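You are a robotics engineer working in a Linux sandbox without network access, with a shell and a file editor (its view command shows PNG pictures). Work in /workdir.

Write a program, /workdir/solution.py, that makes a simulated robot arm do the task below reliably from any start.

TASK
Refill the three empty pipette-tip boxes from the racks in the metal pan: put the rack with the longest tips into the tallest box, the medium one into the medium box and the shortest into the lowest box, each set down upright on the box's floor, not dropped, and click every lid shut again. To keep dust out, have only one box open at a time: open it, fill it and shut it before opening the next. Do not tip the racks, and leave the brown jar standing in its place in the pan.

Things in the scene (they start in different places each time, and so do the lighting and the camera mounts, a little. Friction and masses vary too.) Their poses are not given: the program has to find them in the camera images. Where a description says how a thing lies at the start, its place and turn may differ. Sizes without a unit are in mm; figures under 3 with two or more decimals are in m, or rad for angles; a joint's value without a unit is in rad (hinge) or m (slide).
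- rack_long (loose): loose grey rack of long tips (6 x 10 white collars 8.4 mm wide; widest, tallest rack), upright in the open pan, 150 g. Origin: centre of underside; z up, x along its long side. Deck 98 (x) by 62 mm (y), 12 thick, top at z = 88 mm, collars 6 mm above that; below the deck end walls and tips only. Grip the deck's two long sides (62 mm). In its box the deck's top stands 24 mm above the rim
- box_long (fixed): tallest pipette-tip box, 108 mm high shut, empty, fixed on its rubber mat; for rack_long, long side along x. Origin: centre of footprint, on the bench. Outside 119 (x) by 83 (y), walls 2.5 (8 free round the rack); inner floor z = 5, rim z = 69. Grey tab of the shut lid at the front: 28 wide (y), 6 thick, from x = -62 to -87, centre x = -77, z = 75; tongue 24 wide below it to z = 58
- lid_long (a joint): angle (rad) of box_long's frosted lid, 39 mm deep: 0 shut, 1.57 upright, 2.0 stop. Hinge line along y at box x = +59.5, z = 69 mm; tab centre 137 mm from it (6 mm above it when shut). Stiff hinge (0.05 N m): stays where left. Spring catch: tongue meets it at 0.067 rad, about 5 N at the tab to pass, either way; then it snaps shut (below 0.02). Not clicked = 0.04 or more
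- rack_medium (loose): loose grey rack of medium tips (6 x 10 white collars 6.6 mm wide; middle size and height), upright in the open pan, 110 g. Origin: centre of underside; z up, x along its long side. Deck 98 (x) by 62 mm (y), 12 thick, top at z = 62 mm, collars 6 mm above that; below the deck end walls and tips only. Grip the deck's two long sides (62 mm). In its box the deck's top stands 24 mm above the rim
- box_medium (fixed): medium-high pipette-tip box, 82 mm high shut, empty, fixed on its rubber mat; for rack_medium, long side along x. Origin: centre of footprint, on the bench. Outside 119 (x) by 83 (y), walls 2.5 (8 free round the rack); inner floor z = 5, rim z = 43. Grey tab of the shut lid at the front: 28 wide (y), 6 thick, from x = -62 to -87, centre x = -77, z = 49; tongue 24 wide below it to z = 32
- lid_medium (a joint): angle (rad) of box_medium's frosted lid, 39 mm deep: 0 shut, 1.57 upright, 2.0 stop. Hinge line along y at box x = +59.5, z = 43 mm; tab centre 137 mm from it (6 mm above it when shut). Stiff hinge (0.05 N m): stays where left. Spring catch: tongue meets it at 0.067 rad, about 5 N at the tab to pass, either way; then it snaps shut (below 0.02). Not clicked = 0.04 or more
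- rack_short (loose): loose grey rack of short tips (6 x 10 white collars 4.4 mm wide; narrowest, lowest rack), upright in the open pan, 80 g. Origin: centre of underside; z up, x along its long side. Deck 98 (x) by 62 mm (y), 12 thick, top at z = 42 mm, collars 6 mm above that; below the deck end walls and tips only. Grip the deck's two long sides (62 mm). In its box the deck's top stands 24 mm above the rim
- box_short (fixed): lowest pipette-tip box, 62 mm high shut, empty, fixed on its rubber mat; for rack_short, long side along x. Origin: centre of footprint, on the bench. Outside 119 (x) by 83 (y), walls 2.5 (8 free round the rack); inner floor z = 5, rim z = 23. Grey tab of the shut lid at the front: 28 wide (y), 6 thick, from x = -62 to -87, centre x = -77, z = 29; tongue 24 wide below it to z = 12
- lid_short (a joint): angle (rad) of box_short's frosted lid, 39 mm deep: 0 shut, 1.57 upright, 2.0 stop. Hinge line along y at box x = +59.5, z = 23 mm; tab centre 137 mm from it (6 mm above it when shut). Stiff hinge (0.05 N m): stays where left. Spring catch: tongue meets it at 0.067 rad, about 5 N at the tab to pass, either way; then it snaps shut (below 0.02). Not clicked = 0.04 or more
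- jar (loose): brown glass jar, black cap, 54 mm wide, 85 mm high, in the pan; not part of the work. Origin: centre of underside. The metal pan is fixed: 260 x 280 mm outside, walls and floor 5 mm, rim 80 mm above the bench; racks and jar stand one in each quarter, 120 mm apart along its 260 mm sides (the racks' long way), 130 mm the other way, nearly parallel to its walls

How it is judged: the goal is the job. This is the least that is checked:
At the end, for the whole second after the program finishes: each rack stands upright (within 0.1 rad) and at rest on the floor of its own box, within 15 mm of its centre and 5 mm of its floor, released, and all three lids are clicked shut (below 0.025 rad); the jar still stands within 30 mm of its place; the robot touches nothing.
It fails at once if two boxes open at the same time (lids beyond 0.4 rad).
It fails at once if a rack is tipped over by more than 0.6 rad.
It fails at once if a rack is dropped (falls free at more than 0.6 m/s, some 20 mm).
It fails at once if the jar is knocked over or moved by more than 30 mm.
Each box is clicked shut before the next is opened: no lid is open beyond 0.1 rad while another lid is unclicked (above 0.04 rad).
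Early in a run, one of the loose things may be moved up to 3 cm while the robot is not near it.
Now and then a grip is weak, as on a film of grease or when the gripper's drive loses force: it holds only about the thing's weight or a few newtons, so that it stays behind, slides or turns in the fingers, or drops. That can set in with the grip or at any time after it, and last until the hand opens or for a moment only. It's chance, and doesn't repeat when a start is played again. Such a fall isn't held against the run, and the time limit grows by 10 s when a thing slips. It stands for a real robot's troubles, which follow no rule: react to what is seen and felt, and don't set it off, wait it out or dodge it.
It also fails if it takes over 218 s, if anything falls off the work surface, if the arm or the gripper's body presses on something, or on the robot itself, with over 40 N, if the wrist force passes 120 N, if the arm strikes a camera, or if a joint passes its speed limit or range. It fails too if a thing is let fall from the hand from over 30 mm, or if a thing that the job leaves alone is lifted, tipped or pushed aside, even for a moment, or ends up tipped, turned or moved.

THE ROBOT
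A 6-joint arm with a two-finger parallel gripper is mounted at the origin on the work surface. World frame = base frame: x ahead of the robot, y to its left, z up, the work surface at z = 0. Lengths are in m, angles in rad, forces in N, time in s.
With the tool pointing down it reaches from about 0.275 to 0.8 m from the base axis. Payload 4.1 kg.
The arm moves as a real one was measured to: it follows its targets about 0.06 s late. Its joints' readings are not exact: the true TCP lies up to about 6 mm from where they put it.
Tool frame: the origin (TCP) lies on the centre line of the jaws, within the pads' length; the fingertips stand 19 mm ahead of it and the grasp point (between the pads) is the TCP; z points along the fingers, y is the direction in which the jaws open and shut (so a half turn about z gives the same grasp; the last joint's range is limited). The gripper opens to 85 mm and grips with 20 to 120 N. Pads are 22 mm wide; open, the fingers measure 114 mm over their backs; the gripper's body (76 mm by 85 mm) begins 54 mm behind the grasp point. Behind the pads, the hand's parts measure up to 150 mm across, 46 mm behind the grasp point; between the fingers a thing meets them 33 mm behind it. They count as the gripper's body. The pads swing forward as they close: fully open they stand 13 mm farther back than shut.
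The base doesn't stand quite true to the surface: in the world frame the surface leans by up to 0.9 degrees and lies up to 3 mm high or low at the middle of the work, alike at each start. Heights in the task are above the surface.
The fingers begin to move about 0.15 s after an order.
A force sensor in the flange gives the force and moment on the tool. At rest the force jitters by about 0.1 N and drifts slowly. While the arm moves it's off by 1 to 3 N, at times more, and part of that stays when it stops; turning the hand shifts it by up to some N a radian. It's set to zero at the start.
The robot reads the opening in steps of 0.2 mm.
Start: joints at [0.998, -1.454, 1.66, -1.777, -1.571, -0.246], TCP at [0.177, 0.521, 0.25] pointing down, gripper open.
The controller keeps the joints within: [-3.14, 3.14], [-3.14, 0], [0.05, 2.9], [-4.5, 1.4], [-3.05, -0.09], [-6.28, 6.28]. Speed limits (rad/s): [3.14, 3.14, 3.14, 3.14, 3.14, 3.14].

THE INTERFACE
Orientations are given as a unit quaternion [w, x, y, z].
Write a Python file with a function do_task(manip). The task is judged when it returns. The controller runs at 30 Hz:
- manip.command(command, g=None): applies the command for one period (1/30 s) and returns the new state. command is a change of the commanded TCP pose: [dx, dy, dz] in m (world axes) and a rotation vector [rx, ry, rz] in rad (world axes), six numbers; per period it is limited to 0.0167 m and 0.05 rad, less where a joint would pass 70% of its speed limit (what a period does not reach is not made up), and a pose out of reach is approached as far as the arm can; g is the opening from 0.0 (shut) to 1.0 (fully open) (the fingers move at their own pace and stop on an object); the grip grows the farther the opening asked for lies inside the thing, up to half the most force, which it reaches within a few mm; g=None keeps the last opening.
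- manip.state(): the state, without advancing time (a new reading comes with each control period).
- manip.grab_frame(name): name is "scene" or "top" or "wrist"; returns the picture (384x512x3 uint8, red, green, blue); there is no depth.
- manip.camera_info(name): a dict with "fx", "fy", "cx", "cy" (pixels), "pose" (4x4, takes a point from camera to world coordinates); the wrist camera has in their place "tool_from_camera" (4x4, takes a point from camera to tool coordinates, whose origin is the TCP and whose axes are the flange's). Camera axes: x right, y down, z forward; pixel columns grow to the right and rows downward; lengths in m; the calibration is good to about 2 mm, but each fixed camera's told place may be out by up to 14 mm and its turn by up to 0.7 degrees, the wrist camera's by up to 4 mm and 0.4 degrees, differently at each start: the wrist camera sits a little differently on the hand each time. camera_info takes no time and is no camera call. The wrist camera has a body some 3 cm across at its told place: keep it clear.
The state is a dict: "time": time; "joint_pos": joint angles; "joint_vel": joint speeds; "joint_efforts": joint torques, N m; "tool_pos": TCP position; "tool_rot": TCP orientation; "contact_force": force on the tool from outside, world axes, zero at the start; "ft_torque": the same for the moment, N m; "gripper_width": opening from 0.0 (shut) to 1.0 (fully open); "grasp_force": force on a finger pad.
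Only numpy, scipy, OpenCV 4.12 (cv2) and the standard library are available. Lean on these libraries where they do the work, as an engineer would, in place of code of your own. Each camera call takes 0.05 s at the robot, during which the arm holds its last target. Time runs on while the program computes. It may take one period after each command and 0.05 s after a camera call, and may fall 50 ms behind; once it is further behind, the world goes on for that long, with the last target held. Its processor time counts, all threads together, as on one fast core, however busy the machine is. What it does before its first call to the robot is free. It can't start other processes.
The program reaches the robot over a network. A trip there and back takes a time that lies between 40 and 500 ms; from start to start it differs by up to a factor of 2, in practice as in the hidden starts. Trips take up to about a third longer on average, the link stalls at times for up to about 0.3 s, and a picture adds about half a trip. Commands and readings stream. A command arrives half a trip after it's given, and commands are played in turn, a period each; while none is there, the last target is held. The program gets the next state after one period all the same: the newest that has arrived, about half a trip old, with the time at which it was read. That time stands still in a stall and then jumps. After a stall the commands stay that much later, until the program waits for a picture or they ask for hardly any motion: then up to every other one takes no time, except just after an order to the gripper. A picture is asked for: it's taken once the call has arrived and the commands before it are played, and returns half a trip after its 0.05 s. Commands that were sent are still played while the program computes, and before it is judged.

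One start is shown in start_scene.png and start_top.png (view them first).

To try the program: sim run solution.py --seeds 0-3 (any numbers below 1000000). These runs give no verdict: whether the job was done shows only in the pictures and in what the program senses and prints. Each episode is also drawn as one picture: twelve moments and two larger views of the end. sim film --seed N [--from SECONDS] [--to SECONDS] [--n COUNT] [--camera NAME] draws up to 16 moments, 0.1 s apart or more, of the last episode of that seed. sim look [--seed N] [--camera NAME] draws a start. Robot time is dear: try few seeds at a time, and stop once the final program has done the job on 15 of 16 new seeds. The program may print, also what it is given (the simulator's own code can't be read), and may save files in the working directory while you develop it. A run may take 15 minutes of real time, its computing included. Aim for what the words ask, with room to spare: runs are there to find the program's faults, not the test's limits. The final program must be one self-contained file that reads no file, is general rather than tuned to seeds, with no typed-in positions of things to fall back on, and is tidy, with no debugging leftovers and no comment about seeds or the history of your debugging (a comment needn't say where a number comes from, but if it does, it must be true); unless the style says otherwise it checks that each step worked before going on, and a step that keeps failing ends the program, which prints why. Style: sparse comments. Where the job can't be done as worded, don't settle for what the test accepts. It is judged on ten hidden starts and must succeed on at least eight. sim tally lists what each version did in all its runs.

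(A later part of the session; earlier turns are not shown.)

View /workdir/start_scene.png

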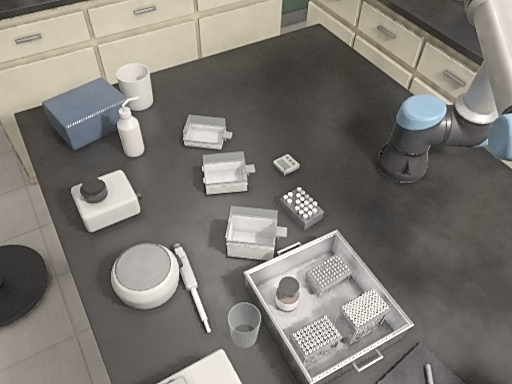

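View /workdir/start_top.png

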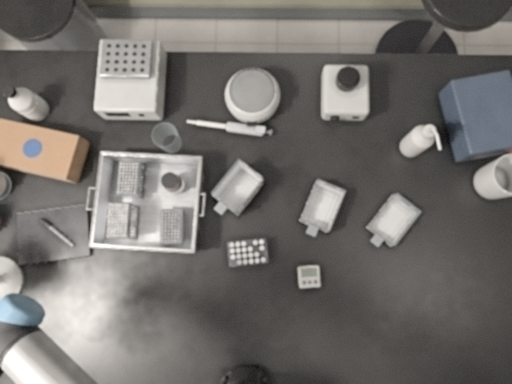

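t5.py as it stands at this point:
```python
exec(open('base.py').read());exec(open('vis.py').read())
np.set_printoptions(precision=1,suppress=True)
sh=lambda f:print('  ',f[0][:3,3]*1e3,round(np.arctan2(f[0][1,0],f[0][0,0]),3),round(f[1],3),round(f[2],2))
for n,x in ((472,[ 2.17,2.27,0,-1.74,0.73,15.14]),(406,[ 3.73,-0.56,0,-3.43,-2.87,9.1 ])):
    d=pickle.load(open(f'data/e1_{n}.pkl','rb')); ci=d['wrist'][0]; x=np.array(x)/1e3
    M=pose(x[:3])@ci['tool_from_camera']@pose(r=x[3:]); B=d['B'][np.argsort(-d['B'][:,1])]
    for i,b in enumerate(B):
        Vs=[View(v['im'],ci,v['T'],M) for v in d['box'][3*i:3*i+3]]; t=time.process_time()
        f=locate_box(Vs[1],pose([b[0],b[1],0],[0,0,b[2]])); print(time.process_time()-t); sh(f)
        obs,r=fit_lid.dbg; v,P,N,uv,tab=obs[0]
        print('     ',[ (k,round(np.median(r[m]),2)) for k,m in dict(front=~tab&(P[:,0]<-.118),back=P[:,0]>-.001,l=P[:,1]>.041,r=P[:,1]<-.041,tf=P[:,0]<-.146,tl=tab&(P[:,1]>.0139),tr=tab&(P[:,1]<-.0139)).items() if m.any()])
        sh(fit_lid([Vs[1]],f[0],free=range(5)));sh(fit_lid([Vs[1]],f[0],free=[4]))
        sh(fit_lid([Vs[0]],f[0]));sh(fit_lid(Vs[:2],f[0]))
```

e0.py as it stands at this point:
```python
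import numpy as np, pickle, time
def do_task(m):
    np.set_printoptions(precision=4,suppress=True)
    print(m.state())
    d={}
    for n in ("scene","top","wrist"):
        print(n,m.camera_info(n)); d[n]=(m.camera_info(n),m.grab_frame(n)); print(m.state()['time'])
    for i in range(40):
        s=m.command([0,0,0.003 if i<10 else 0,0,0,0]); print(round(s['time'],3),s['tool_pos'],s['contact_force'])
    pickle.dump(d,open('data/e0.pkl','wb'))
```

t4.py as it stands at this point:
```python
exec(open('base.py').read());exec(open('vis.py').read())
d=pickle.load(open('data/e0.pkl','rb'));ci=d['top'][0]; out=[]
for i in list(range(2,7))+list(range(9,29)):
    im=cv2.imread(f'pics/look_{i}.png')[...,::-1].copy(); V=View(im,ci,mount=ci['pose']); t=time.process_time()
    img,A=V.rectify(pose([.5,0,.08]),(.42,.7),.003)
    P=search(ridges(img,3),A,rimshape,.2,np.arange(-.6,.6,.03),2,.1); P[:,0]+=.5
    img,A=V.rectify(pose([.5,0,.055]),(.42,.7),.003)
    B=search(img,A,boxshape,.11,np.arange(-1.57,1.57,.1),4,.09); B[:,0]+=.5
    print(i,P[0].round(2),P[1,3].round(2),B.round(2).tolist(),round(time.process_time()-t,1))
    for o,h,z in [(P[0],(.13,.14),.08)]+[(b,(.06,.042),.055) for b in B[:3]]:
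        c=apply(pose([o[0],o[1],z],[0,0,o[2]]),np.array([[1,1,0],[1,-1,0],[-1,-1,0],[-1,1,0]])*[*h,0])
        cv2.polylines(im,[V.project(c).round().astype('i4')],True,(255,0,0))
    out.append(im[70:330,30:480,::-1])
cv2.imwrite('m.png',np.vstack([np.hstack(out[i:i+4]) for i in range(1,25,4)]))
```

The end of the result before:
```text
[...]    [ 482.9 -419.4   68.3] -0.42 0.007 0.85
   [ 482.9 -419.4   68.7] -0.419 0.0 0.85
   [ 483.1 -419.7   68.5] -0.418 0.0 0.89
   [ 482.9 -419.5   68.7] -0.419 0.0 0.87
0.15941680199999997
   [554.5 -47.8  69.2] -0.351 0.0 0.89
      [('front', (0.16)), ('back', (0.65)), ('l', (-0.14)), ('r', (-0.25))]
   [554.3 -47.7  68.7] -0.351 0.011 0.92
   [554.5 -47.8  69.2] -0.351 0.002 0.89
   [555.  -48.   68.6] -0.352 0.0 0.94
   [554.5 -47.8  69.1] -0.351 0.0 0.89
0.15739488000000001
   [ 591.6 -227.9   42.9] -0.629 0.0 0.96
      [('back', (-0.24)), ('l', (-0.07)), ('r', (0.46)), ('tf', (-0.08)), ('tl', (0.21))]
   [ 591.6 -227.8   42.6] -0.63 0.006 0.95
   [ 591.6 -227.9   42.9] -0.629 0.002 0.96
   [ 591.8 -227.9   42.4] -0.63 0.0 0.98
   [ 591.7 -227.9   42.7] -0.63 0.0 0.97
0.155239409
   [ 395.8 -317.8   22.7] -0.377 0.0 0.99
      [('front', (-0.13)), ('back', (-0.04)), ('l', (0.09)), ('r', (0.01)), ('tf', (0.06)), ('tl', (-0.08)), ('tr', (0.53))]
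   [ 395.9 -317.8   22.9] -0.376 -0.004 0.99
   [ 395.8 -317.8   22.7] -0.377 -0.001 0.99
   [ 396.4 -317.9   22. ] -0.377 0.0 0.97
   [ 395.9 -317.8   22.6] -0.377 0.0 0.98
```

```bash
cd /workdir; cat > solution.py <<'E'
"""Refill three pipette-tip boxes from the racks in the pan, one box open at a time.

Frames: a box's origin is the centre of its rim, a lid's lies on its hinge line,
a rack's is the centre of its collars' tops.
"""
from collections import namedtuple
from itertools import product

import cv2
import numpy as np
from numpy.linalg import inv, norm
from scipy.ndimage import map_coordinates
from scipy.optimize import least_squares
from scipy.spatial import cKDTree
from scipy.spatial.transform import Rotation

DT = 1 / 30
STROKE = 0.085
HAND_DOWN = np.diag([-1.0, 1.0, -1.0, 1.0])  # wrist camera on the -x side, away from the lids

Kind = namedtuple("Kind", "name collar height rim")
KINDS = (Kind("short", 0.0044, 0.048, 0.023),
         Kind("medium", 0.0066, 0.068, 0.043),
         Kind("long", 0.0084, 0.094, 0.069))
PITCH, COLLAR_HEIGHT, DECK_WIDTH = 0.009, 0.006, 0.062
SEATED = 0.030  # collar tops above the rim
PAN_FLOOR, PAN_RIM, PAN_SIDE = 0.005, 0.080, 0.135
HINGE, LID_DEPTH, TAB_WIDTH = 0.0595, 0.039, 0.028
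LID = np.array(list(product((-0.119, 0), (-0.0415, 0.0415), (0, LID_DEPTH))))
TAB = np.array(list(product((-0.1465, -0.119), (-0.014, 0.014), (0.003, 0.009))))
BODY = np.array(list(product((-HINGE, HINGE), (-0.0415, 0.0415), (-0.023, -0.001))))
TAB_GRIP, TAB_TOP = (-0.138, 0, 0.006), (-0.138, 0, 0.009)

LID_OPEN, LID_AJAR, LID_SHUT = 1.82, 0.15, 0.022
TAB_GAP, RACK_GAP = 0.044, 0.072
TRAVEL_Z = 0.27  # hand clears an open lid
CARRY_Z = 0.13  # rack's underside clears the shut boxes
TRIES = 5


class Failure(Exception):
    pass


# ---------------------------------------------------------------- geometry

def pose(p=(0, 0, 0), r=(0, 0, 0)):
    T = np.eye(4)
    T[:3, :3] = Rotation.from_rotvec(r).as_matrix()
    T[:3, 3] = p
    return T


def flat(p, yaw):
    return pose(p, (0, 0, yaw))


def apply(T, points):
    return np.asarray(points) @ T[:3, :3].T + T[:3, 3]


def yaw_of(T):
    return np.arctan2(T[1, 0], T[0, 0])


def tilt_of(T):
    return np.arccos(np.clip(T[2, 2], -1, 1))


def turn_between(A, B):
    return Rotation.from_matrix(B[:3, :3] @ A[:3, :3].T).as_rotvec()


def blend(A, B, u):
    T = pose(r=u * turn_between(A, B)) @ A
    T[:3, 3] = (1 - u) * A[:3, 3] + u * B[:3, 3]
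    return T


def raised(T, dz):
    return pose((0, 0, dz)) @ T


def at_height(T, z):
    return raised(T, z - T[2, 3])


def hand_over(T, x, y, z):
    return at_height(flat(apply(T, (x, y, 0)), yaw_of(T)), z) @ HAND_DOWN


def lid_frame(box, angle):
    return box @ pose((HINGE, 0, 0), (0, angle, 0))


def fingertip(width):
    """How far the fingertips stand ahead of the TCP: the pads swing on an arc."""
    return np.sqrt(0.0575 ** 2 - (width / 2 - 0.0055) ** 2) - 0.0382


def hand_half_width(width, above_tips):
    return width / 2 + np.interp(above_tips, (0.028, 0.043), (0.0145, 0.0325))


# ---------------------------------------------------------------- vision

class View:
    def __init__(self, image, info, cam):
        self.gray = cv2.cvtColor(image, cv2.COLOR_RGB2GRAY).astype(np.float32)
        self.K = np.array([[info["fx"], 0, info["cx"]], [0, info["fy"], info["cy"]], [0, 0, 1]])
        self.cam = np.array(cam)

    def project(self, points):
        c = apply(inv(self.cam), points) @ self.K.T
        return c[..., :2] / c[..., 2:]

    def rectify(self, plane, half, res):
        """The picture laid onto a plane, and the map from its pixels to that plane's x, y."""
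        n = np.round(np.array(half) / res).astype(int)
        A = np.array([[res, 0, -n[0] * res], [0, res, -n[1] * res], [0, 0, 1]])
        H = self.K @ (inv(self.cam) @ plane)[:3][:, [0, 1, 3]] @ A
        flags = cv2.INTER_LINEAR | cv2.WARP_INVERSE_MAP
        return cv2.warpPerspective(self.gray, H, tuple(2 * n + 1), flags=flags,
                                   borderMode=cv2.BORDER_REPLICATE), A


def pan_shape(x, y):
    d = np.abs(np.maximum(abs(x) - 0.129, abs(y) - 0.139))
    return d < 0.004, d < 0.018


def box_shape(x, y, band=0.007):
    d = np.minimum(np.maximum(abs(x) - HINGE, abs(y) - 0.0415),
                   np.maximum(abs(x + 0.065) - 0.019, abs(y) - 0.0125))
    return d < 0, abs(d) < band


def box_blob(x, y):
    return box_shape(x / 1.04, y / 1.06, 0.022)


def match_shape(view, plane, half, res, shape, radius, yaws, count=1, lines=True):
    """The best poses of a flat shape in a plane, with their scores."""
    image, A = view.rectify(plane, half, res)
    if lines:
        image = np.tanh((image - cv2.GaussianBlur(image, (0, 0), 3)) / 10)
    k = int(radius / res)
    X, Y = np.meshgrid(*[np.arange(-k, k + 1) * res] * 2)
    scores = []
    for yaw in yaws:
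        c, s = np.cos(yaw), np.sin(yaw)
        bright, mask = shape(c * X + s * Y, c * Y - s * X)
        template = cv2.GaussianBlur(bright.astype(np.float32), (0, 0), 1)
        scores.append(cv2.matchTemplate(image, template, cv2.TM_CCOEFF_NORMED, mask=mask.astype(np.float32)))
    scores = np.nan_to_num(np.array(scores), posinf=0, neginf=0)
    scores[scores > 1] = 0
    best, found = scores.max(0), []
    for _ in range(count):
        i, j = np.unravel_index(best.argmax(), best.shape)
        x, y, _ = A @ (j + k, i + k, 1)
        found.append((plane @ flat((x, y, 0), yaws[scores[:, i, j].argmax()]), best[i, j]))
        cv2.circle(best, (int(j), int(i)), int(0.09 / res), -1, -1)
    return found


def find_collars(view, kind, plane, half, res=0.0006):
    image, A = view.rectify(plane, half, res)
    k = round((kind.collar / 2 + 0.0009) / res)
    size = 2 * k + 1
    q = (np.arange(4 * size) - (4 * size - 1) / 2) * res / 4
    r = np.hypot(*np.meshgrid(q, q)) / (kind.collar / 2)
    ring = np.select([r < 0.52, r < 1], [0.2, 1.0], 0.4).astype(np.float32)
    ring = cv2.GaussianBlur(cv2.resize(ring, (size, size), interpolation=cv2.INTER_AREA), (0, 0), 0.7)
    ring -= ring.mean()
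    S = cv2.matchTemplate(image, ring, cv2.TM_CCOEFF_NORMED)
    contrast = cv2.matchTemplate(image, ring, cv2.TM_CCORR) / (ring ** 2).sum()
    peak = (S == cv2.dilate(S, np.ones((9, 9)))) & (S > 0.4) & (contrast > 25)
    peak[[0, -1]] = peak[:, [0, -1]] = False
    i, j = np.nonzero(peak)

    def vertex(a, b, c):
        return 0.5 * (a - c) / np.minimum(a - 2 * b + c, -1e-6)

    uv = np.c_[j + vertex(S[i, j - 1], S[i, j], S[i, j + 1]), i + vertex(S[i - 1, j], S[i, j], S[i + 1, j])]
    return (uv + k) * res + A[:2, 2], S[i, j]


def grow_grid(xy, weight, origin, step):
    """Grow a lattice from one collar; returns the score, members and places of its best 10 x 6 block."""
    d = xy - origin
    M = np.array([[step[0], -step[1], 0], [step[1], step[0], 0], [0, 0, 1]])
    for reach in (1.5, 2.5, 4.5, 7, 11):
        ij = cv2.perspectiveTransform(d[None], inv(M))[0]
        cell = np.round(ij)
        ok = (norm(ij - cell, axis=1) < 0.2) & (abs(cell).max(1) < reach)
        if ok.sum() < 7 or np.ptp(cell[ok], axis=0).min() < 2:
            return 0, [], None
        if reach < 4:
            M[:2] = np.linalg.lstsq(np.c_[cell[ok], np.ones(ok.sum())], d[ok], rcond=None)[0].T
        else:
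            M = cv2.findHomography(cell[ok], d[ok])[0]
        if M is None or abs(np.linalg.det(M)) < 1e-6:
            return 0, [], None
    members, cell, blocks = np.flatnonzero(ok), cell[ok].astype(int) + 11, []
    for c in (cell, np.c_[cell[:, 1], 22 - cell[:, 0]]):
        hits = np.zeros((23, 23), np.float32)
        hits[c[:, 0], c[:, 1]] = weight[members]
        sums = cv2.matchTemplate(hits, np.ones((10, 6), np.float32), cv2.TM_CCORR)
        corner = np.array(np.unravel_index(sums.argmax(), sums.shape))
        inside = ((c >= corner) & (c < corner + (10, 6))).all(1)
        blocks.append((sums.max() / 60, members[inside], (c[inside] - corner - (4.5, 2.5)) * PITCH))
    return max(blocks, key=lambda block: block[0])


def find_racks(view, kind, plane, half, whole=True):
    """Poses of collar grids near a plane, best first, their x axes on the side of the plane's."""
    least = 48 if whole else 26
    xy, weight = find_collars(view, kind, plane, half)
    if len(xy) < least:
        return []
    tree, used, found = cKDTree(xy), np.zeros(len(xy), bool), []
    for first in np.argsort(-weight)[:200]:
        for other in tree.query_ball_point(xy[first], 1.3 * PITCH):
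            step = xy[other] - xy[first]
            if used[first] or norm(step) < 0.75 * PITCH or step[0] < 0:
                continue
            score, members, grid = grow_grid(xy, weight, xy[first], step)
            if len(members) < least:
                continue
            used[members] = True
            model, seen = (np.c_[p, np.zeros(len(p))] for p in (grid, xy[members]))
            pixels = view.project(apply(plane, seen))
            _, r, t = cv2.solvePnP(model, pixels, view.K, None, flags=cv2.SOLVEPNP_SQPNP)
            r, t = cv2.solvePnPRefineLM(model, pixels, view.K, None, r, t)
            T = view.cam @ pose(t.ravel(), r.ravel())
            complete = (np.ptp(grid, axis=0) > np.array([8.5, 4.5]) * PITCH).all()
            if np.std(view.project(apply(T, model)) - pixels) < 0.4 and (complete or not whole):
                found.append((score, T if T[:3, 0] @ plane[:3, 0] > 0 else T @ flat((0, 0, 0), np.pi)))
    return [T for _, T in sorted(found, key=lambda f: -f[0])]


def lid_outline(view, box, angle):
    """Points on the silhouette of lid and tab (lid frame) and their outward normals in the picture."""
    T = lid_frame(box, angle)
    corners = [view.project(apply(F, c)).astype(np.float32) for F, c in ((T, LID), (T, TAB), (box, BODY))]
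    hulls = [cv2.convexHull(c) for c in corners]
    rows = []
    for n, (solid, spacing) in enumerate(((LID, 4), (TAB, 2))):
        px, others = corners[n], hulls[:n] + hulls[n + 1:]
        order = cv2.convexHull(px, returnPoints=False).ravel()
        for a, b in zip(order, np.roll(order, -1)):
            along = px[b] - px[a]
            length = norm(along)
            if length < 7:
                continue
            normal = np.array([along[1], -along[0]]) / length
            normal *= np.sign(normal @ (px[a] - px.mean(0)))
            u = np.linspace(2.5 / length, 1 - 2.5 / length, int(length / spacing))
            points = solid[a] + u[:, None] * (solid[b] - solid[a])
            for point, uv in zip(points, view.project(apply(T, points)) + 2 * normal):
                if all(cv2.pointPolygonTest(h, uv.tolist(), False) < 0 for h in others):
                    rows.append([*point, *normal])
    return np.hsplit(np.array(rows), 2 * [3])[::2]


def edge_profiles(view, uv, normals, offsets):
    """Edge strength along each normal; bright inside counts for more."""
    across = np.array([-1, 0, 1])[:, None, None, None] * (normals[:, ::-1] * (1, -1))[:, None]

    def sample(shift):
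        q = uv[:, None] + (offsets + shift)[:, None] * normals[:, None] + across
        return map_coordinates(view.gray, [q[..., 1], q[..., 0]], order=1, mode="nearest").mean(0)

    g = sample(-0.8) - sample(0.8)
    return np.maximum(g, -0.6 * g)


def fit_lid(views, box, angle, free, reaches=(6, 3, 2)):
    """Fit the free ones of x, y, z, yaw and lid angle; also returns the share of the outline that agrees."""
    x, free = np.zeros(5), list(free)

    def placed():
        return box @ flat(x[:3], x[3]), angle + x[4]

    def misses(values):
        x[free] = values
        T = lid_frame(*placed())
        return np.concatenate([((v.project(apply(T, p)) - uv) * n).sum(1) for v, p, n, uv in edges])

    for reach in reaches:
        edges, total, offsets = [], 0, np.arange(-reach, reach + 0.1, 0.25)
        for view in views:
            points, normals = lid_outline(view, *placed())
            uv = view.project(apply(lid_frame(*placed()), points))
            g = edge_profiles(view, uv, normals, offsets)
            top, where = g.max(1), offsets[g.argmax(1)]
            w = np.maximum(g - 0.7 * top[:, None], 0) * (abs(offsets - where[:, None]) < 1.3) + 1e-9
            uv = uv + (w @ offsets / w.sum(1))[:, None] * normals
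            ok = (top > 7) & (abs(where) < reach)
            edges.append((view, points[ok], normals[ok], uv[ok]))
            total += len(points)
        if sum(len(e[1]) for e in edges) < 15:
            return box, angle, 0.0
        scale = np.array([1, 1, 3, 10, 10])[free] * 1e-3
        fit = least_squares(misses, x[free], loss="cauchy", f_scale=reach / 6, x_scale=scale, max_nfev=15)
        agree = np.sum(abs(misses(fit.x)) < 0.7) / total
    return *placed(), agree


def locate_box(view, guess):
    fits = []
    for kind in KINDS:
        plane = at_height(guess, kind.rim + LID_DEPTH)
        (top, _), = match_shape(view, plane, (0.14, 0.14), 0.002, box_shape, 0.095, np.arange(-0.24, 0.25, 0.04))
        fits.append(fit_lid([view], raised(top, -LID_DEPTH), 0.0, range(4)))
    box, _, agree = max(fits, key=lambda f: f[2])
    return box, agree


def measure_lid(view, box):
    angles, scores = np.arange(0, 2.02, 0.02), []
    for angle in angles:
        points, normals = lid_outline(view, box, angle)
        g = edge_profiles(view, view.project(apply(lid_frame(box, angle), points)), normals, np.arange(-2.0, 2.1))
        scores.append(np.minimum(g.max(1), 25).mean())
    fits = [fit_lid([view], box, angles[i], [4], (3, 2)) for i in np.argsort(scores)[-4:]]
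    return max(fits, key=lambda f: f[2])[1:]


# ---------------------------------------------------------------- arm

class Arm:
    def __init__(self, manip):
        self.manip = manip
        self.state = manip.state()
        self.target = self.measured()
        self.opening = STROKE
        self.info = manip.camera_info("wrist")
        self.mount = np.array(self.info["tool_from_camera"])
        self.lean = np.zeros(2)

    def measured(self):
        T = pose(self.state["tool_pos"])
        T[:3, :3] = Rotation.from_quat(self.state["tool_rot"], scalar_first=True).as_matrix()
        return T

    @property
    def width(self):
        return self.state["gripper_width"] * STROKE

    @property
    def force(self):
        return np.array(self.state["contact_force"])

    def step(self, T):
        command = np.r_[T[:3, 3] - self.target[:3, 3], turn_between(self.target, T)]
        self.state = self.manip.command(command, self.opening / STROKE)
        self.target = T

    def wait(self, seconds):
        for _ in range(round(seconds / DT)):
            self.step(self.target)

    def settle(self, stop=None):
        """Wait until the readings have caught up with the commands; False if stopped."""
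        for _ in range(40):
            self.step(self.target)
            if stop and stop():
                return False
            T = self.measured()
            if norm(T[:3, 3] - self.target[:3, 3]) < 0.0004 and norm(turn_between(T, self.target)) < 0.002:
                break
        return True

    def tare(self):
        self.settle()
        readings = []
        for _ in range(4):
            self.step(self.target)
            readings.append(self.force)
        return np.mean(readings, axis=0)

    def follow(self, path, length, turn, speed, stop=None):
        """Run through path(0..1) with smooth ends; False if stopped on the way."""
        ramp = 0.3 if speed > 0.05 else 0.1
        cruise = max(length / speed, turn / 1.2, min(ramp, np.sqrt(length / 1.5)), DT)
        ramp = min(ramp, cruise)
        n = int(np.ceil((cruise + ramp) / DT))
        t = (np.arange(n) + 0.5) / n * (cruise + ramp)
        rate = np.sin(np.pi / 2 * np.minimum(np.minimum(t, cruise + ramp - t) / ramp, 1)) ** 2
        for u in np.cumsum(rate) / rate.sum():
            self.step(path(u))
            if stop and stop():
                return False
        return True

    def move(self, goal, speed=0.3, stop=None):
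        start = self.target
        return self.follow(lambda u: blend(start, goal, u), norm(goal[:3, 3] - start[:3, 3]),
                           norm(turn_between(start, goal)), speed, stop)

    def travel(self, goal):
        """Go to a pose by way of the travel height."""
        if norm(goal[:2, 3] - self.target[:2, 3]) > 0.01:
            if self.target[2, 3] < TRAVEL_Z - 0.02:
                self.move(at_height(self.target, TRAVEL_Z - 0.02))
            if goal[2, 3] < TRAVEL_Z - 0.02:
                self.move(at_height(goal, TRAVEL_Z - 0.02))
        self.move(goal)

    def probe(self, goal, speed, limit, zero):
        """Move until pushed back with the limit force; returns the pose of contact, or None."""
        def pushed():
            return norm(self.force - zero) > limit

        if self.move(goal, speed, pushed) and self.settle(pushed):
            return None
        contact = self.measured()
        self.move(contact, 0.1)
        return contact

    def grip(self, opening):
        """Order an opening and wait until the fingers have reached it or stopped on something."""
        self.opening = opening
        start, widths = self.width, []
        for _ in range(60):
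            self.step(self.target)
            widths.append(self.width)
            stopped = len(widths) > 5 and np.ptp(widths[-5:]) < 0.0005 and abs(self.width - start) > 0.002
            if abs(self.width - opening) < 0.001 or stopped:
                break

    def hand(self, told, lean=None):
        """The hand's pose, corrected for the arm's lean across and along its reach."""
        lean = self.lean if lean is None else lean
        axis = apply(flat((0, 0, 0), np.arctan2(told[1, 3], told[0, 3])), (*lean, 0))
        T = pose(r=axis) @ told
        T[:3, 3] = told[:3, 3]
        return T

    def look(self):
        self.wait(0.2)
        image = self.manip.grab_frame("wrist")
        self.state = self.manip.state()
        self.settle()
        return View(image, self.info, self.hand(self.measured()) @ self.mount)

    def calibrate(self, sightings):
        """Correct mount and lean so that each thing is seen in one place from all hand poses."""
        told = self.mount

        def mount(x):
            return pose((x[0], x[1], 0)) @ told @ pose(r=x[2:5])

        def misses(x):
            rows = [x / (0.003, 0.003, 0.006, 0.006, 0.012, 0.006, 0.006) * 0.5]
            for seen in sightings:
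                p = np.array([apply(self.hand(tool, x[5:]) @ mount(x), point) for tool, point in seen])
                rows += [(a - b) / (0.0005, 0.0005, 0.001) for i, a in enumerate(p) for b in p[:i]]
            return np.concatenate(rows)

        x = np.zeros(7)
        for scale in (4, 1):
            x = least_squares(misses, x, loss="cauchy", f_scale=scale, x_scale=0.001).x
        self.mount, self.lean = mount(x), x[5:]


# ---------------------------------------------------------------- task

class Refill:
    def __init__(self, manip):
        self.manip = manip
        self.arm = Arm(manip)
        self.pan = None
        self.racks = {}
        self.boxes = {}

    def say(self, text):
        print(f"{self.arm.state['time']:6.1f} s  {text}")

    def run(self):
        info = self.manip.camera_info("top")
        top = View(self.manip.grab_frame("top"), info, info["pose"])
        self.survey_pan(top)
        self.survey_boxes(top)
        for n, kind in enumerate(reversed(list(self.boxes))):
            self.refine_box(kind)
            if n == 0:
                self.calibrate_height(kind)
            self.open_lid(kind)
            angle = self.fill(kind)
            self.shut_lid(kind, angle)
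        self.say("all three boxes are filled and shut")

    # ---- survey

    def survey_pan(self, top):
        arm = self.arm
        (pan, _), = match_shape(top, pose((0.5, 0, PAN_RIM)), (0.42, 0.7), 0.003,
                                pan_shape, 0.2, np.arange(-0.78, 0.79, 0.04))
        sightings = {kind: [] for kind in KINDS}
        stations = ((0, 0, -1.57, 0.27), (0.02, 0.04, 0, 0.29), (0, 0, 1.3, 0.27), (0.01, -0.02, 0, 0.22),
                    (0.05, -0.06, 0.5, 0.24), (0.05, 0.06, -0.5, 0.24))
        for n, (x, y, turn, z) in enumerate(stations):
            if n >= 4 and min(map(len, sightings.values())) >= 2:
                break
            arm.move(hand_over(pan @ flat((x, y, 0), turn), 0, 0, z))
            view = arm.look()
            if n == 1:
                pan_view, pan_tool = view, arm.measured()
            for kind in KINDS:
                expected = PAN_FLOOR + kind.height
                racks = [T for T in find_racks(view, kind, at_height(pan, expected), (0.17, 0.17))
                         if abs(T[2, 3] - expected) < 0.014]
                if racks:
                    sightings[kind].append((arm.measured(), inv(view.cam) @ racks[0]))
        for kind, seen in sightings.items():
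            if not seen:
                raise Failure(f"the {kind.name} rack is not to be seen in the pan")
        arm.calibrate([[(tool, T[:3, 3]) for tool, T in seen] for seen in sightings.values()])
        for kind, seen in sightings.items():
            tool, T = seen[-1]
            self.racks[kind] = arm.hand(tool) @ arm.mount @ T
        floor = np.mean([T[2, 3] - kind.height for kind, T in self.racks.items()])
        pan_view.cam = arm.hand(pan_tool) @ arm.mount
        (self.pan, _), = match_shape(pan_view, at_height(pan, floor - PAN_FLOOR + PAN_RIM), (0.22, 0.22), 0.0015,
                                     pan_shape, 0.175, np.arange(-0.06, 0.061, 0.01))

    def survey_boxes(self, top):
        guesses = match_shape(top, pose((0.45, 0, 0.055)), (0.42, 0.7), 0.003, box_blob, 0.115,
                              np.arange(-1.3, 1.31, 0.1), count=12, lines=False)
        guesses = [T for T, _ in guesses if self.workable(T)][:6]
        guesses[:3] = sorted(guesses[:3], key=lambda T: -T[1, 3])
        boxes = []
        for guess in guesses:
            for x, y in ((0.04, -0.015), (-0.05, 0.04), (0.04, -0.08)):
                self.arm.travel(hand_over(guess, x, y, TRAVEL_Z))
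                box, agree = locate_box(self.arm.look(), guess)
                if agree > 0.7:
                    if all(norm(box[:2, 3] - other[:2, 3]) > 0.06 for other in boxes):
                        boxes.append(box)
                    break
            if len(boxes) == 3:
                break
        else:
            raise Failure(f"found only {len(boxes)} of the three boxes")
        ranks = np.argsort(np.argsort([box[2, 3] for box in boxes]))
        self.boxes = {KINDS[rank]: box for rank, box in zip(ranks, boxes)}
        if any(abs(box[2, 3] - kind.rim) > 0.016 for kind, box in self.boxes.items()):
            raise Failure("the boxes' heights are not those expected")

    def workable(self, box):
        """Could a box here be worked: outside the pan, tab and hinge within reach, tab towards the robot?"""
        tab, hinge = (norm(apply(box, (x, 0, 0))[:2]) for x in (-0.08, 0.08))
        outside = (abs(apply(inv(self.pan), box[:3, 3])[:2]) > 0.16).any()
        return outside and 0.275 < tab < hinge - 0.05 and hinge < 0.8

    def refine_box(self, kind):
        box, views = self.boxes[kind], []
        for x, y, z in ((-0.04, -0.015, 0.12), (0.045, -0.015, 0.14), (0.02, 0.04, 0.16), (0.02, -0.07, 0.16)):
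            goal = hand_over(box, x, y, box[2, 3] + z + 0.02)
            (self.arm.move if views else self.arm.travel)(goal)
            views.append(self.arm.look())
            fitted, _, agree = fit_lid(views, box, 0.0, range(4), (4, 2, 2))
            if len(views) > 1 and agree > 0.6:
                self.boxes[kind] = fitted
                return
        raise Failure(f"cannot measure the {kind.name} box")

    def calibrate_height(self, kind):
        """Touch a shut lid's tab to learn how far the fingertips stand from the camera."""
        error = self.press_tab(kind, 0.007, 0.007, 3)
        if error is None:
            raise Failure(f"did not feel the {kind.name} box's tab where it was seen")
        self.arm.mount = pose((0, 0, -error)) @ self.arm.mount
        self.pan = raised(self.pan, error)
        for things in (self.boxes, self.racks):
            things.update({k: raised(T, error) for k, T in things.items()})

    # ---- lids

    def at_tab(self, kind, angle, point, lift):
        box = self.boxes[kind]
        return flat(apply(lid_frame(box, angle), point) + (0, 0, lift), yaw_of(box)) @ HAND_DOWN

    def inspect(self, kind):
        """Look down into a box; returns its lid's angle."""
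        box = self.boxes[kind]
        self.arm.move(at_height(self.arm.target, max(self.arm.target[2, 3], box[2, 3] + 0.19)))
        self.arm.opening = STROKE
        for x, y in ((0.045, -0.015), (-0.01, 0.03), (0.06, -0.06), (0.09, 0.02)):
            self.arm.move(hand_over(box, x, y, box[2, 3] + 0.2))
            angle, agree = measure_lid(self.arm.look(), box)
            if agree > 0.5:
                return angle
        raise Failure(f"cannot see how the {kind.name} box's lid stands")

    def swing(self, kind, start, end):
        """Pinch the tab by its sides and lead it round the hinge; it pivots between the pads."""
        arm = self.arm

        def path(angle):
            return self.at_tab(kind, angle, TAB_GRIP, fingertip(TAB_WIDTH) - 0.008)

        def trouble():
            return arm.width < TAB_WIDTH - 0.002 or norm(arm.force - zero) > 45

        above = raised(path(start), 0.022)
        arm.opening = TAB_GAP
        arm.move(at_height(above, max(above[2, 3], arm.target[2, 3])))
        arm.move(above)
        arm.grip(TAB_GAP)
        zero = arm.tare()
        done = arm.probe(path(start), 0.04, 10, zero) is None
        if done:
            arm.grip(TAB_WIDTH - 0.004)
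            done = abs(arm.width - TAB_WIDTH) < 0.003
        if done and start < LID_AJAR < end:
            done = arm.follow(lambda u: path(start + u * (LID_AJAR - start)), 0.02, 0, 0.04, trouble)
            start = LID_AJAR
        if done:
            done = arm.follow(lambda u: path(start + u * (end - start)), 0.138 * abs(end - start), 0, 0.16, trouble)
        done = done and arm.settle(trouble)
        arm.grip(TAB_GAP)
        arm.move(raised(arm.target, 0.022))
        if not done:
            self.say(f"lost hold of the {kind.name} box's tab")
        return done

    def press_tab(self, kind, above, below, force):
        """Press on the tab with shut fingers; returns how much higher than a shut lid's it resisted."""
        arm = self.arm
        shut = self.at_tab(kind, 0.0, TAB_TOP, fingertip(0))
        arm.opening = 0.0
        arm.move(at_height(shut, max(arm.target[2, 3], shut[2, 3] + 0.035)))
        arm.move(raised(shut, 0.035))
        arm.grip(0.0)
        zero = arm.tare()
        contact = arm.probe(raised(shut, above), 0.03, 15, zero)
        if contact is None:
            contact = arm.probe(raised(shut, -below), 0.005, force, arm.tare())
        arm.move(raised(shut, 0.02))
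        return None if contact is None else contact[2, 3] - shut[2, 3]

    def open_lid(self, kind, angle=0.0):
        for _ in range(TRIES):
            self.swing(kind, max(angle, 0.0), LID_OPEN)
            angle = self.inspect(kind)
            if angle > LID_OPEN - 0.12:
                self.say(f"{kind.name} box open, lid at {angle:.2f} rad")
                return
        raise Failure(f"the {kind.name} box will not open")

    def shut_lid(self, kind, angle):
        for _ in range(TRIES):
            if angle < LID_AJAR + 0.05 or self.swing(kind, angle, LID_AJAR):
                gap = self.press_tab(kind, 0.002, 0.003, 8)
            else:
                gap = None
            angle = self.inspect(kind)
            if angle < LID_SHUT and gap is not None and gap < 0.003:
                self.say(f"{kind.name} box shut, lid at {angle:.3f} rad")
                return
        raise Failure(f"the {kind.name} box will not click shut")

    # ---- racks

    def fill(self, kind):
        """Bring the rack into its box; returns the lid's angle afterwards."""
        box, places = self.boxes[kind], [self.racks[kind]]
        for _ in range(TRIES + 1):
            rack = self.find_rack(kind, places)
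            offset = apply(inv(box), rack[:3, 3]) - (0, 0, SEATED)
            if (abs(offset) < (0.009, 0.009, 0.004)).all() and tilt_of(rack) < 0.06:
                self.say(f"{kind.name} rack seated, {np.round(offset * 1000, 1)} mm from the centre")
                return self.inspect(kind)
            held = self.pick(kind, rack)
            if held is not None and self.carry(kind, held):
                self.set_down(kind)
            else:
                self.say(f"lost hold of the {kind.name} rack")
                self.arm.grip(RACK_GAP)
            hand = self.arm.target @ HAND_DOWN
            places = [hand, blend(hand, rack, 0.5), rack, box]
        raise Failure(f"cannot get the {kind.name} rack into its box")

    def find_rack(self, kind, places):
        arm = self.arm
        others = [T for k, T in self.racks.items() if k != kind]
        for (x, y), place in product(((0.02, -0.01), (-0.04, 0.04), (0.05, -0.06)), places):
            place = flat(place[:3, 3], yaw_of(place))
            arm.travel(hand_over(place, x, y, TRAVEL_Z - 0.02))
            view = arm.look()
            for floor in (PAN_FLOOR, 0.07):
                for rack in find_racks(view, kind, at_height(place, floor + kind.height), (0.2, 0.2)):
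                    if all(norm(rack[:2, 3] - T[:2, 3]) > 0.05 for T in others):
                        self.racks[kind] = rack
                        return rack
        raise Failure(f"cannot find the {kind.name} rack")

    def plan_grasp(self, rack):
        """The deepest grasp at which the hand clears the pan's side wall."""
        x, y, _ = apply(inv(self.pan), rack[:3, 3])
        room = PAN_SIDE - abs(y) - 0.003 if max(abs(x), abs(y)) < PAN_SIDE else np.inf
        deck = rack[2, 3] - COLLAR_HEIGHT
        for depth, shift in product(np.arange(0.018, 0.0075, -0.001), (0, 0.0025)):
            tips = deck - depth + fingertip(DECK_WIDTH) - fingertip(RACK_GAP)
            if tips > self.pan[2, 3] or hand_half_width(RACK_GAP, self.pan[2, 3] - tips) - shift < room:
                break
        aside = pose(-np.sign(y) * shift * self.pan[:3, 1])
        return aside @ rack @ pose((0, 0, fingertip(DECK_WIDTH) - depth - COLLAR_HEIGHT)) @ HAND_DOWN

    def pick(self, kind, rack):
        """Grip a rack and lift it; returns its pose in the hand, or None."""
        arm = self.arm
        if tilt_of(rack) < 0.05:
            rack = flat(rack[:3, 3], yaw_of(rack))
        arm.opening = RACK_GAP
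        arm.move(hand_over(rack, 0.02, -0.01, max(rack[2, 3] + 0.09, 0.15)))
        closer = find_racks(arm.look(), kind, rack, (0.1, 0.09))
        if closer and norm(closer[0][:3, 3] - rack[:3, 3]) < 0.04:
            rack = closer[0] if tilt_of(closer[0]) > 0.05 else flat(closer[0][:3, 3], yaw_of(closer[0]))
        grasp = self.plan_grasp(rack)
        above = grasp @ pose((0, 0, -0.035))
        arm.move(at_height(above, arm.target[2, 3]))
        arm.move(above, 0.2)
        if arm.probe(grasp, 0.04, 8, arm.tare()) is not None:
            arm.move(above)
            return None
        arm.grip(DECK_WIDTH - 0.01)
        if abs(arm.width - DECK_WIDTH) > 0.004:
            return None
        lift = max(CARRY_Z + kind.height - rack[2, 3], 0.03)
        if not arm.move(raised(grasp, lift), 0.15, self.hand_empty):
            return None
        return self.rack_in_hand(kind, inv(grasp) @ rack)

    def hand_empty(self):
        return self.arm.width < DECK_WIDTH - 0.004

    def rack_in_hand(self, kind, expected):
        view = self.arm.look()
        if self.hand_empty():
            return None
        hand = view.cam @ inv(self.arm.mount)
        for rack in find_racks(view, kind, hand @ expected, (0.06, 0.04), whole=False):
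            # The hand may hide whole rows of collars, so count rows from where it was gripped.
            rows = np.round(apply(inv(rack), apply(hand, expected[:3, 3]))[:2] / PITCH)
            return inv(hand) @ rack @ pose((*rows * PITCH, 0))
        return expected

    def carry(self, kind, held):
        arm, box = self.arm, self.boxes[kind]
        seat = box @ pose((0, 0, SEATED))
        x, y, _ = apply(inv(box), arm.target[:3, 3])
        route = [(-0.01, np.copysign(0.14, y))] if x > -0.01 and abs(y) > 0.06 else []
        for x, y in route + [(0, 0)]:
            goal = at_height(seat @ pose((x, y, 0)), CARRY_Z + kind.height) @ inv(held)
            if not arm.move(goal, 0.3, self.hand_empty):
                return False
        self.held = self.rack_in_hand(kind, held)
        return self.held is not None

    def set_down(self, kind):
        arm, box = self.arm, self.boxes[kind]
        goal = box @ pose((0, 0, SEATED)) @ inv(self.held)
        arm.move(at_height(goal, arm.target[2, 3]))
        arm.move(raised(goal, 0.02), 0.15)
        if arm.probe(raised(goal, 0.003), 0.02, 6, arm.tare()) is None:
            arm.probe(raised(goal, -0.004), 0.005, 3, arm.tare())
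        arm.grip(RACK_GAP + 0.004)


def do_task(manip):
    job = Refill(manip)
    try:
        job.run()
    except Failure as failure:
        job.say(f"stopped: {failure}")
E
cat > tail.py <<'E'

import pickle, traceback
_do=do_task
class Spy:
    def __init__(s,m): s.m=m; s.log=[]; s.frames=[]; s.ev=[]
    def command(s,c,g=None):
        st=s.m.command(c,g); s.log.append((st,s.job.arm.target.copy(),g)); return st
    def state(s): return s.m.state()
    def camera_info(s,n): return s.m.camera_info(n)
    def grab_frame(s,n):
        im=s.m.grab_frame(n); s.frames.append(dict(n=n,im=im,st=s.m.state(),mount=s.job.arm.mount,lean=s.job.arm.lean,boxes={k.name:v for k,v in s.job.boxes.items()})); return im
def _wrap(obj,name,fmt):
    f=obj[name] if isinstance(obj,dict) else getattr(obj,name)
    def g(*a,**k):
        r=f(*a,**k); print('      %6.1f'%SPY.job.arm.state['time'],name,fmt(r,a)); return r
    if isinstance(obj,dict): obj[name]=g
    else: setattr(obj,name,g)
_p=lambda T: None if T is None else (np.round(T[:3,3]*1e3,1).tolist(),np.round(Rotation.from_matrix(T[:3,:3]).as_euler('ZYX'),3).tolist())
_wrap(globals(),'locate_box',lambda r,a:(_p(r[0]),round(r[1],2)))
_wrap(globals(),'measure_lid',lambda r,a:np.round(r,3))
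_wrap(Refill,'press_tab',lambda r,a:r and round(r*1e3,1))
_wrap(Refill,'find_rack',lambda r,a:_p(r))
_wrap(Refill,'plan_grasp',lambda r,a:(_p(inv(a[1])@r)[0],_p(inv(a[0].pan)@a[1])))
_wrap(Refill,'rack_in_hand',lambda r,a:None if r is None else ('UNSEEN' if r is a[2] else _p(inv(a[2])@r)))
_wrap(Refill,'survey_pan',lambda r,a:(_p(inv(a[0].arm.info['tool_from_camera'])@a[0].arm.mount),a[0].arm.lean.round(4),[_p(inv(a[0].pan)@T) for T in a[0].racks.values()]))
def do_task(manip):
    global SPY
    SPY=s=Spy(manip); s.job=job=Refill(s)
    try: job.run()
    except Failure as f: job.say(f"stopped: {f}")
    except Exception: print(traceback.format_exc())
    finally:
        tag=int(abs(manip.camera_info('top')['fx'])*1e4)%10000; print('tag',tag)
        pickle.dump(dict(log=s.log,frames=s.frames,info={n:manip.camera_info(n) for n in('top','wrist')}),open(f'data/r{tag}.pkl','wb'))
E
cat > dev.sh <<'E'
cat solution.py tail.py > r.py; sim run r.py --seeds $1
E
cat > t6.py <<'E'
from solution import *
import pickle
d=pickle.load(open('data/e0.pkl','rb'));ci=d['top'][0]
for i in list(range(2,7))+list(range(9,29)):
    im=cv2.imread(f'pics/look_{i}.png')[...,::-1].copy(); top=View(im,ci,ci['pose'])
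    j=Refill.__new__(Refill)
    (j.pan, s), = match_shape(top, pose((0.5, 0, PAN_RIM)), (0.42, 0.7), 0.003,pan_shape, 0.2, np.arange(-0.78, 0.79, 0.04))
    g=match_shape(top, pose((0.45, 0, 0.055)), (0.42, 0.7), 0.003, box_blob, 0.115,np.arange(-1.3, 1.31, 0.1), count=12, lines=False)
    print(i,round(s,2),[np.round([*T[:2,3],yaw_of(T),s],2).tolist() for T,s in g if j.workable(T)][:5])
E
python3 t6.py
```

```text
2 0.68 [[0.38, -0.29, -0.4, 0.96], [0.58, -0.21, -0.7, 0.94], [0.56, -0.03, -0.4, 0.93], [0.32, -0.0, -1.2, 0.61], [0.32, -0.14, 0.3, 0.45]]
3 0.79 [[0.58, -0.22, -0.5, 0.93], [0.4, -0.43, -0.4, 0.93], [0.55, -0.0, -0.5, 0.9]]
4 0.63 [[0.56, -0.06, -0.5, 0.96], [0.37, -0.38, -0.6, 0.93], [0.58, -0.24, -0.5, 0.86], [0.49, 0.53, 1.1, 0.47]]
5 0.71 [[0.62, -0.03, -0.5, 0.95], [0.52, -0.14, -0.7, 0.94], [0.42, -0.35, -0.3, 0.81], [0.24, 0.47, 0.0, 0.67], [0.22, -0.43, -1.0, 0.62]]
6 0.7 [[0.59, -0.0, -0.5, 0.96], [0.44, -0.35, -0.4, 0.95], [0.52, -0.14, -0.5, 0.91]]
9 0.69 [[0.56, -0.18, -0.5, 0.96], [0.4, -0.31, -0.5, 0.95], [0.64, 0.05, -0.6, 0.92], [0.34, -0.11, 0.5, 0.46], [0.62, -0.08, -0.5, 0.46]]
10 0.76 [[0.52, -0.09, -0.4, 0.93], [0.47, -0.38, -0.6, 0.9], [0.5, -0.26, -0.5, 0.89], [0.31, -0.06, -1.3, 0.55], [0.29, 0.3, 1.2, 0.51]]
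11 0.67 [[0.61, -0.05, -0.6, 0.95], [0.54, -0.19, -0.6, 0.88], [0.45, -0.37, -0.4, 0.65], [0.31, -0.21, 0.1, 0.48], [0.31, 0.32, -0.2, 0.44]]
12 0.75 [[0.56, 0.02, -0.5, 0.94], [0.54, -0.25, -0.4, 0.92], [0.42, -0.42, -0.6, 0.92], [0.43, 0.51, 0.2, 0.55], [0.38, -0.02, 0.9, 0.53]]
13 0.73 [[0.61, -0.02, -0.7, 0.89], [0.44, -0.36, -0.7, 0.87], [0.52, -0.24, -0.5, 0.85], [0.37, -0.05, -1.1, 0.51], [0.31, 0.49, 0.1, 0.51]]
14 0.81 [[0.56, -0.03, -0.4, 0.92], [0.41, -0.33, -0.7, 0.82], [0.52, -0.19, -0.4, 0.76], [0.39, -0.06, 0.6, 0.54], [0.34, -0.2, 0.2, 0.49]]
15 0.72 [[0.58, -0.04, -0.4, 0.91], [0.5, -0.19, -0.6, 0.9], [0.4, -0.41, -0.6, 0.77], [0.4, -0.03, -1.1, 0.56], [0.33, -0.26, -1.2, 0.51]]
16 0.73 [[0.54, -0.23, -0.6, 0.96], [0.53, -0.06, -0.4, 0.91], [0.39, -0.41, -0.4, 0.89], [0.17, 0.48, 0.8, 0.56], [0.34, -0.06, -1.3, 0.52]]
17 0.74 [[0.59, -0.02, -0.4, 0.97], [0.57, -0.19, -0.5, 0.93], [0.5, -0.32, -0.7, 0.89], [0.38, 0.02, 1.3, 0.58], [0.32, -0.16, -1.1, 0.43]]
18 0.73 [[0.53, -0.06, -0.4, 0.93], [0.48, -0.23, -0.5, 0.85], [0.37, -0.36, -0.5, 0.62], [0.16, 0.45, 1.0, 0.54], [0.3, -0.2, -0.8, 0.48]]
19 0.72 [[0.39, -0.35, -0.7, 0.93], [0.55, -0.25, -0.5, 0.92], [0.61, -0.04, -0.5, 0.92], [0.36, -0.03, -1.3, 0.53], [0.29, -0.21, -1.3, 0.47]]
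20 0.56 [[0.5, -0.2, -0.6, 0.93], [0.52, 0.02, -0.5, 0.88], [0.38, -0.36, -0.5, 0.79], [0.34, -0.02, -1.3, 0.58], [0.32, -0.2, -0.3, 0.48]]
21 0.62 [[0.43, -0.39, -0.5, 0.93], [0.52, -0.25, -0.5, 0.9], [0.55, -0.02, -0.5, 0.88], [0.32, -0.21, 0.5, 0.47]]
22 0.73 [[0.45, -0.41, -0.5, 0.9], [0.63, -0.03, -0.7, 0.86], [0.53, -0.24, -0.4, 0.84], [0.33, 0.33, 1.3, 0.6], [0.17, -0.33, -0.7, 0.54]]
23 0.76 [[0.55, -0.26, -0.4, 0.96], [0.55, -0.07, -0.6, 0.93], [0.4, -0.35, -0.5, 0.84], [0.36, -0.05, 0.7, 0.51], [0.33, -0.2, -0.2, 0.45]]
24 0.72 [[0.42, -0.31, -0.4, 0.91], [0.52, -0.2, -0.5, 0.88], [0.65, -0.06, -0.4, 0.87], [0.29, 0.46, 0.2, 0.51], [0.23, 0.32, -0.1, 0.44]]
25 0.69 [[0.56, -0.01, -0.6, 0.97], [0.53, -0.17, -0.5, 0.95], [0.36, -0.41, -0.7, 0.89]]
26 0.75 [[0.52, -0.25, -0.7, 0.91], [0.39, -0.37, -0.7, 0.91], [0.61, -0.06, -0.5, 0.83], [0.39, -0.05, 0.9, 0.55], [0.33, 0.32, 1.3, 0.51]]
27 0.74 [[0.59, -0.0, -0.4, 0.89], [0.47, -0.41, -0.6, 0.88], [0.48, -0.27, -0.4, 0.88], [0.34, -0.01, -1.2, 0.53], [0.29, -0.2, 0.1, 0.47]]
28 0.79 [[0.54, -0.02, -0.5, 0.94], [0.57, -0.28, -0.6, 0.93], [0.44, -0.44, -0.5, 0.74], [0.32, -0.04, -1.3, 0.59], [0.28, 0.29, 1.3, 0.51]]
```

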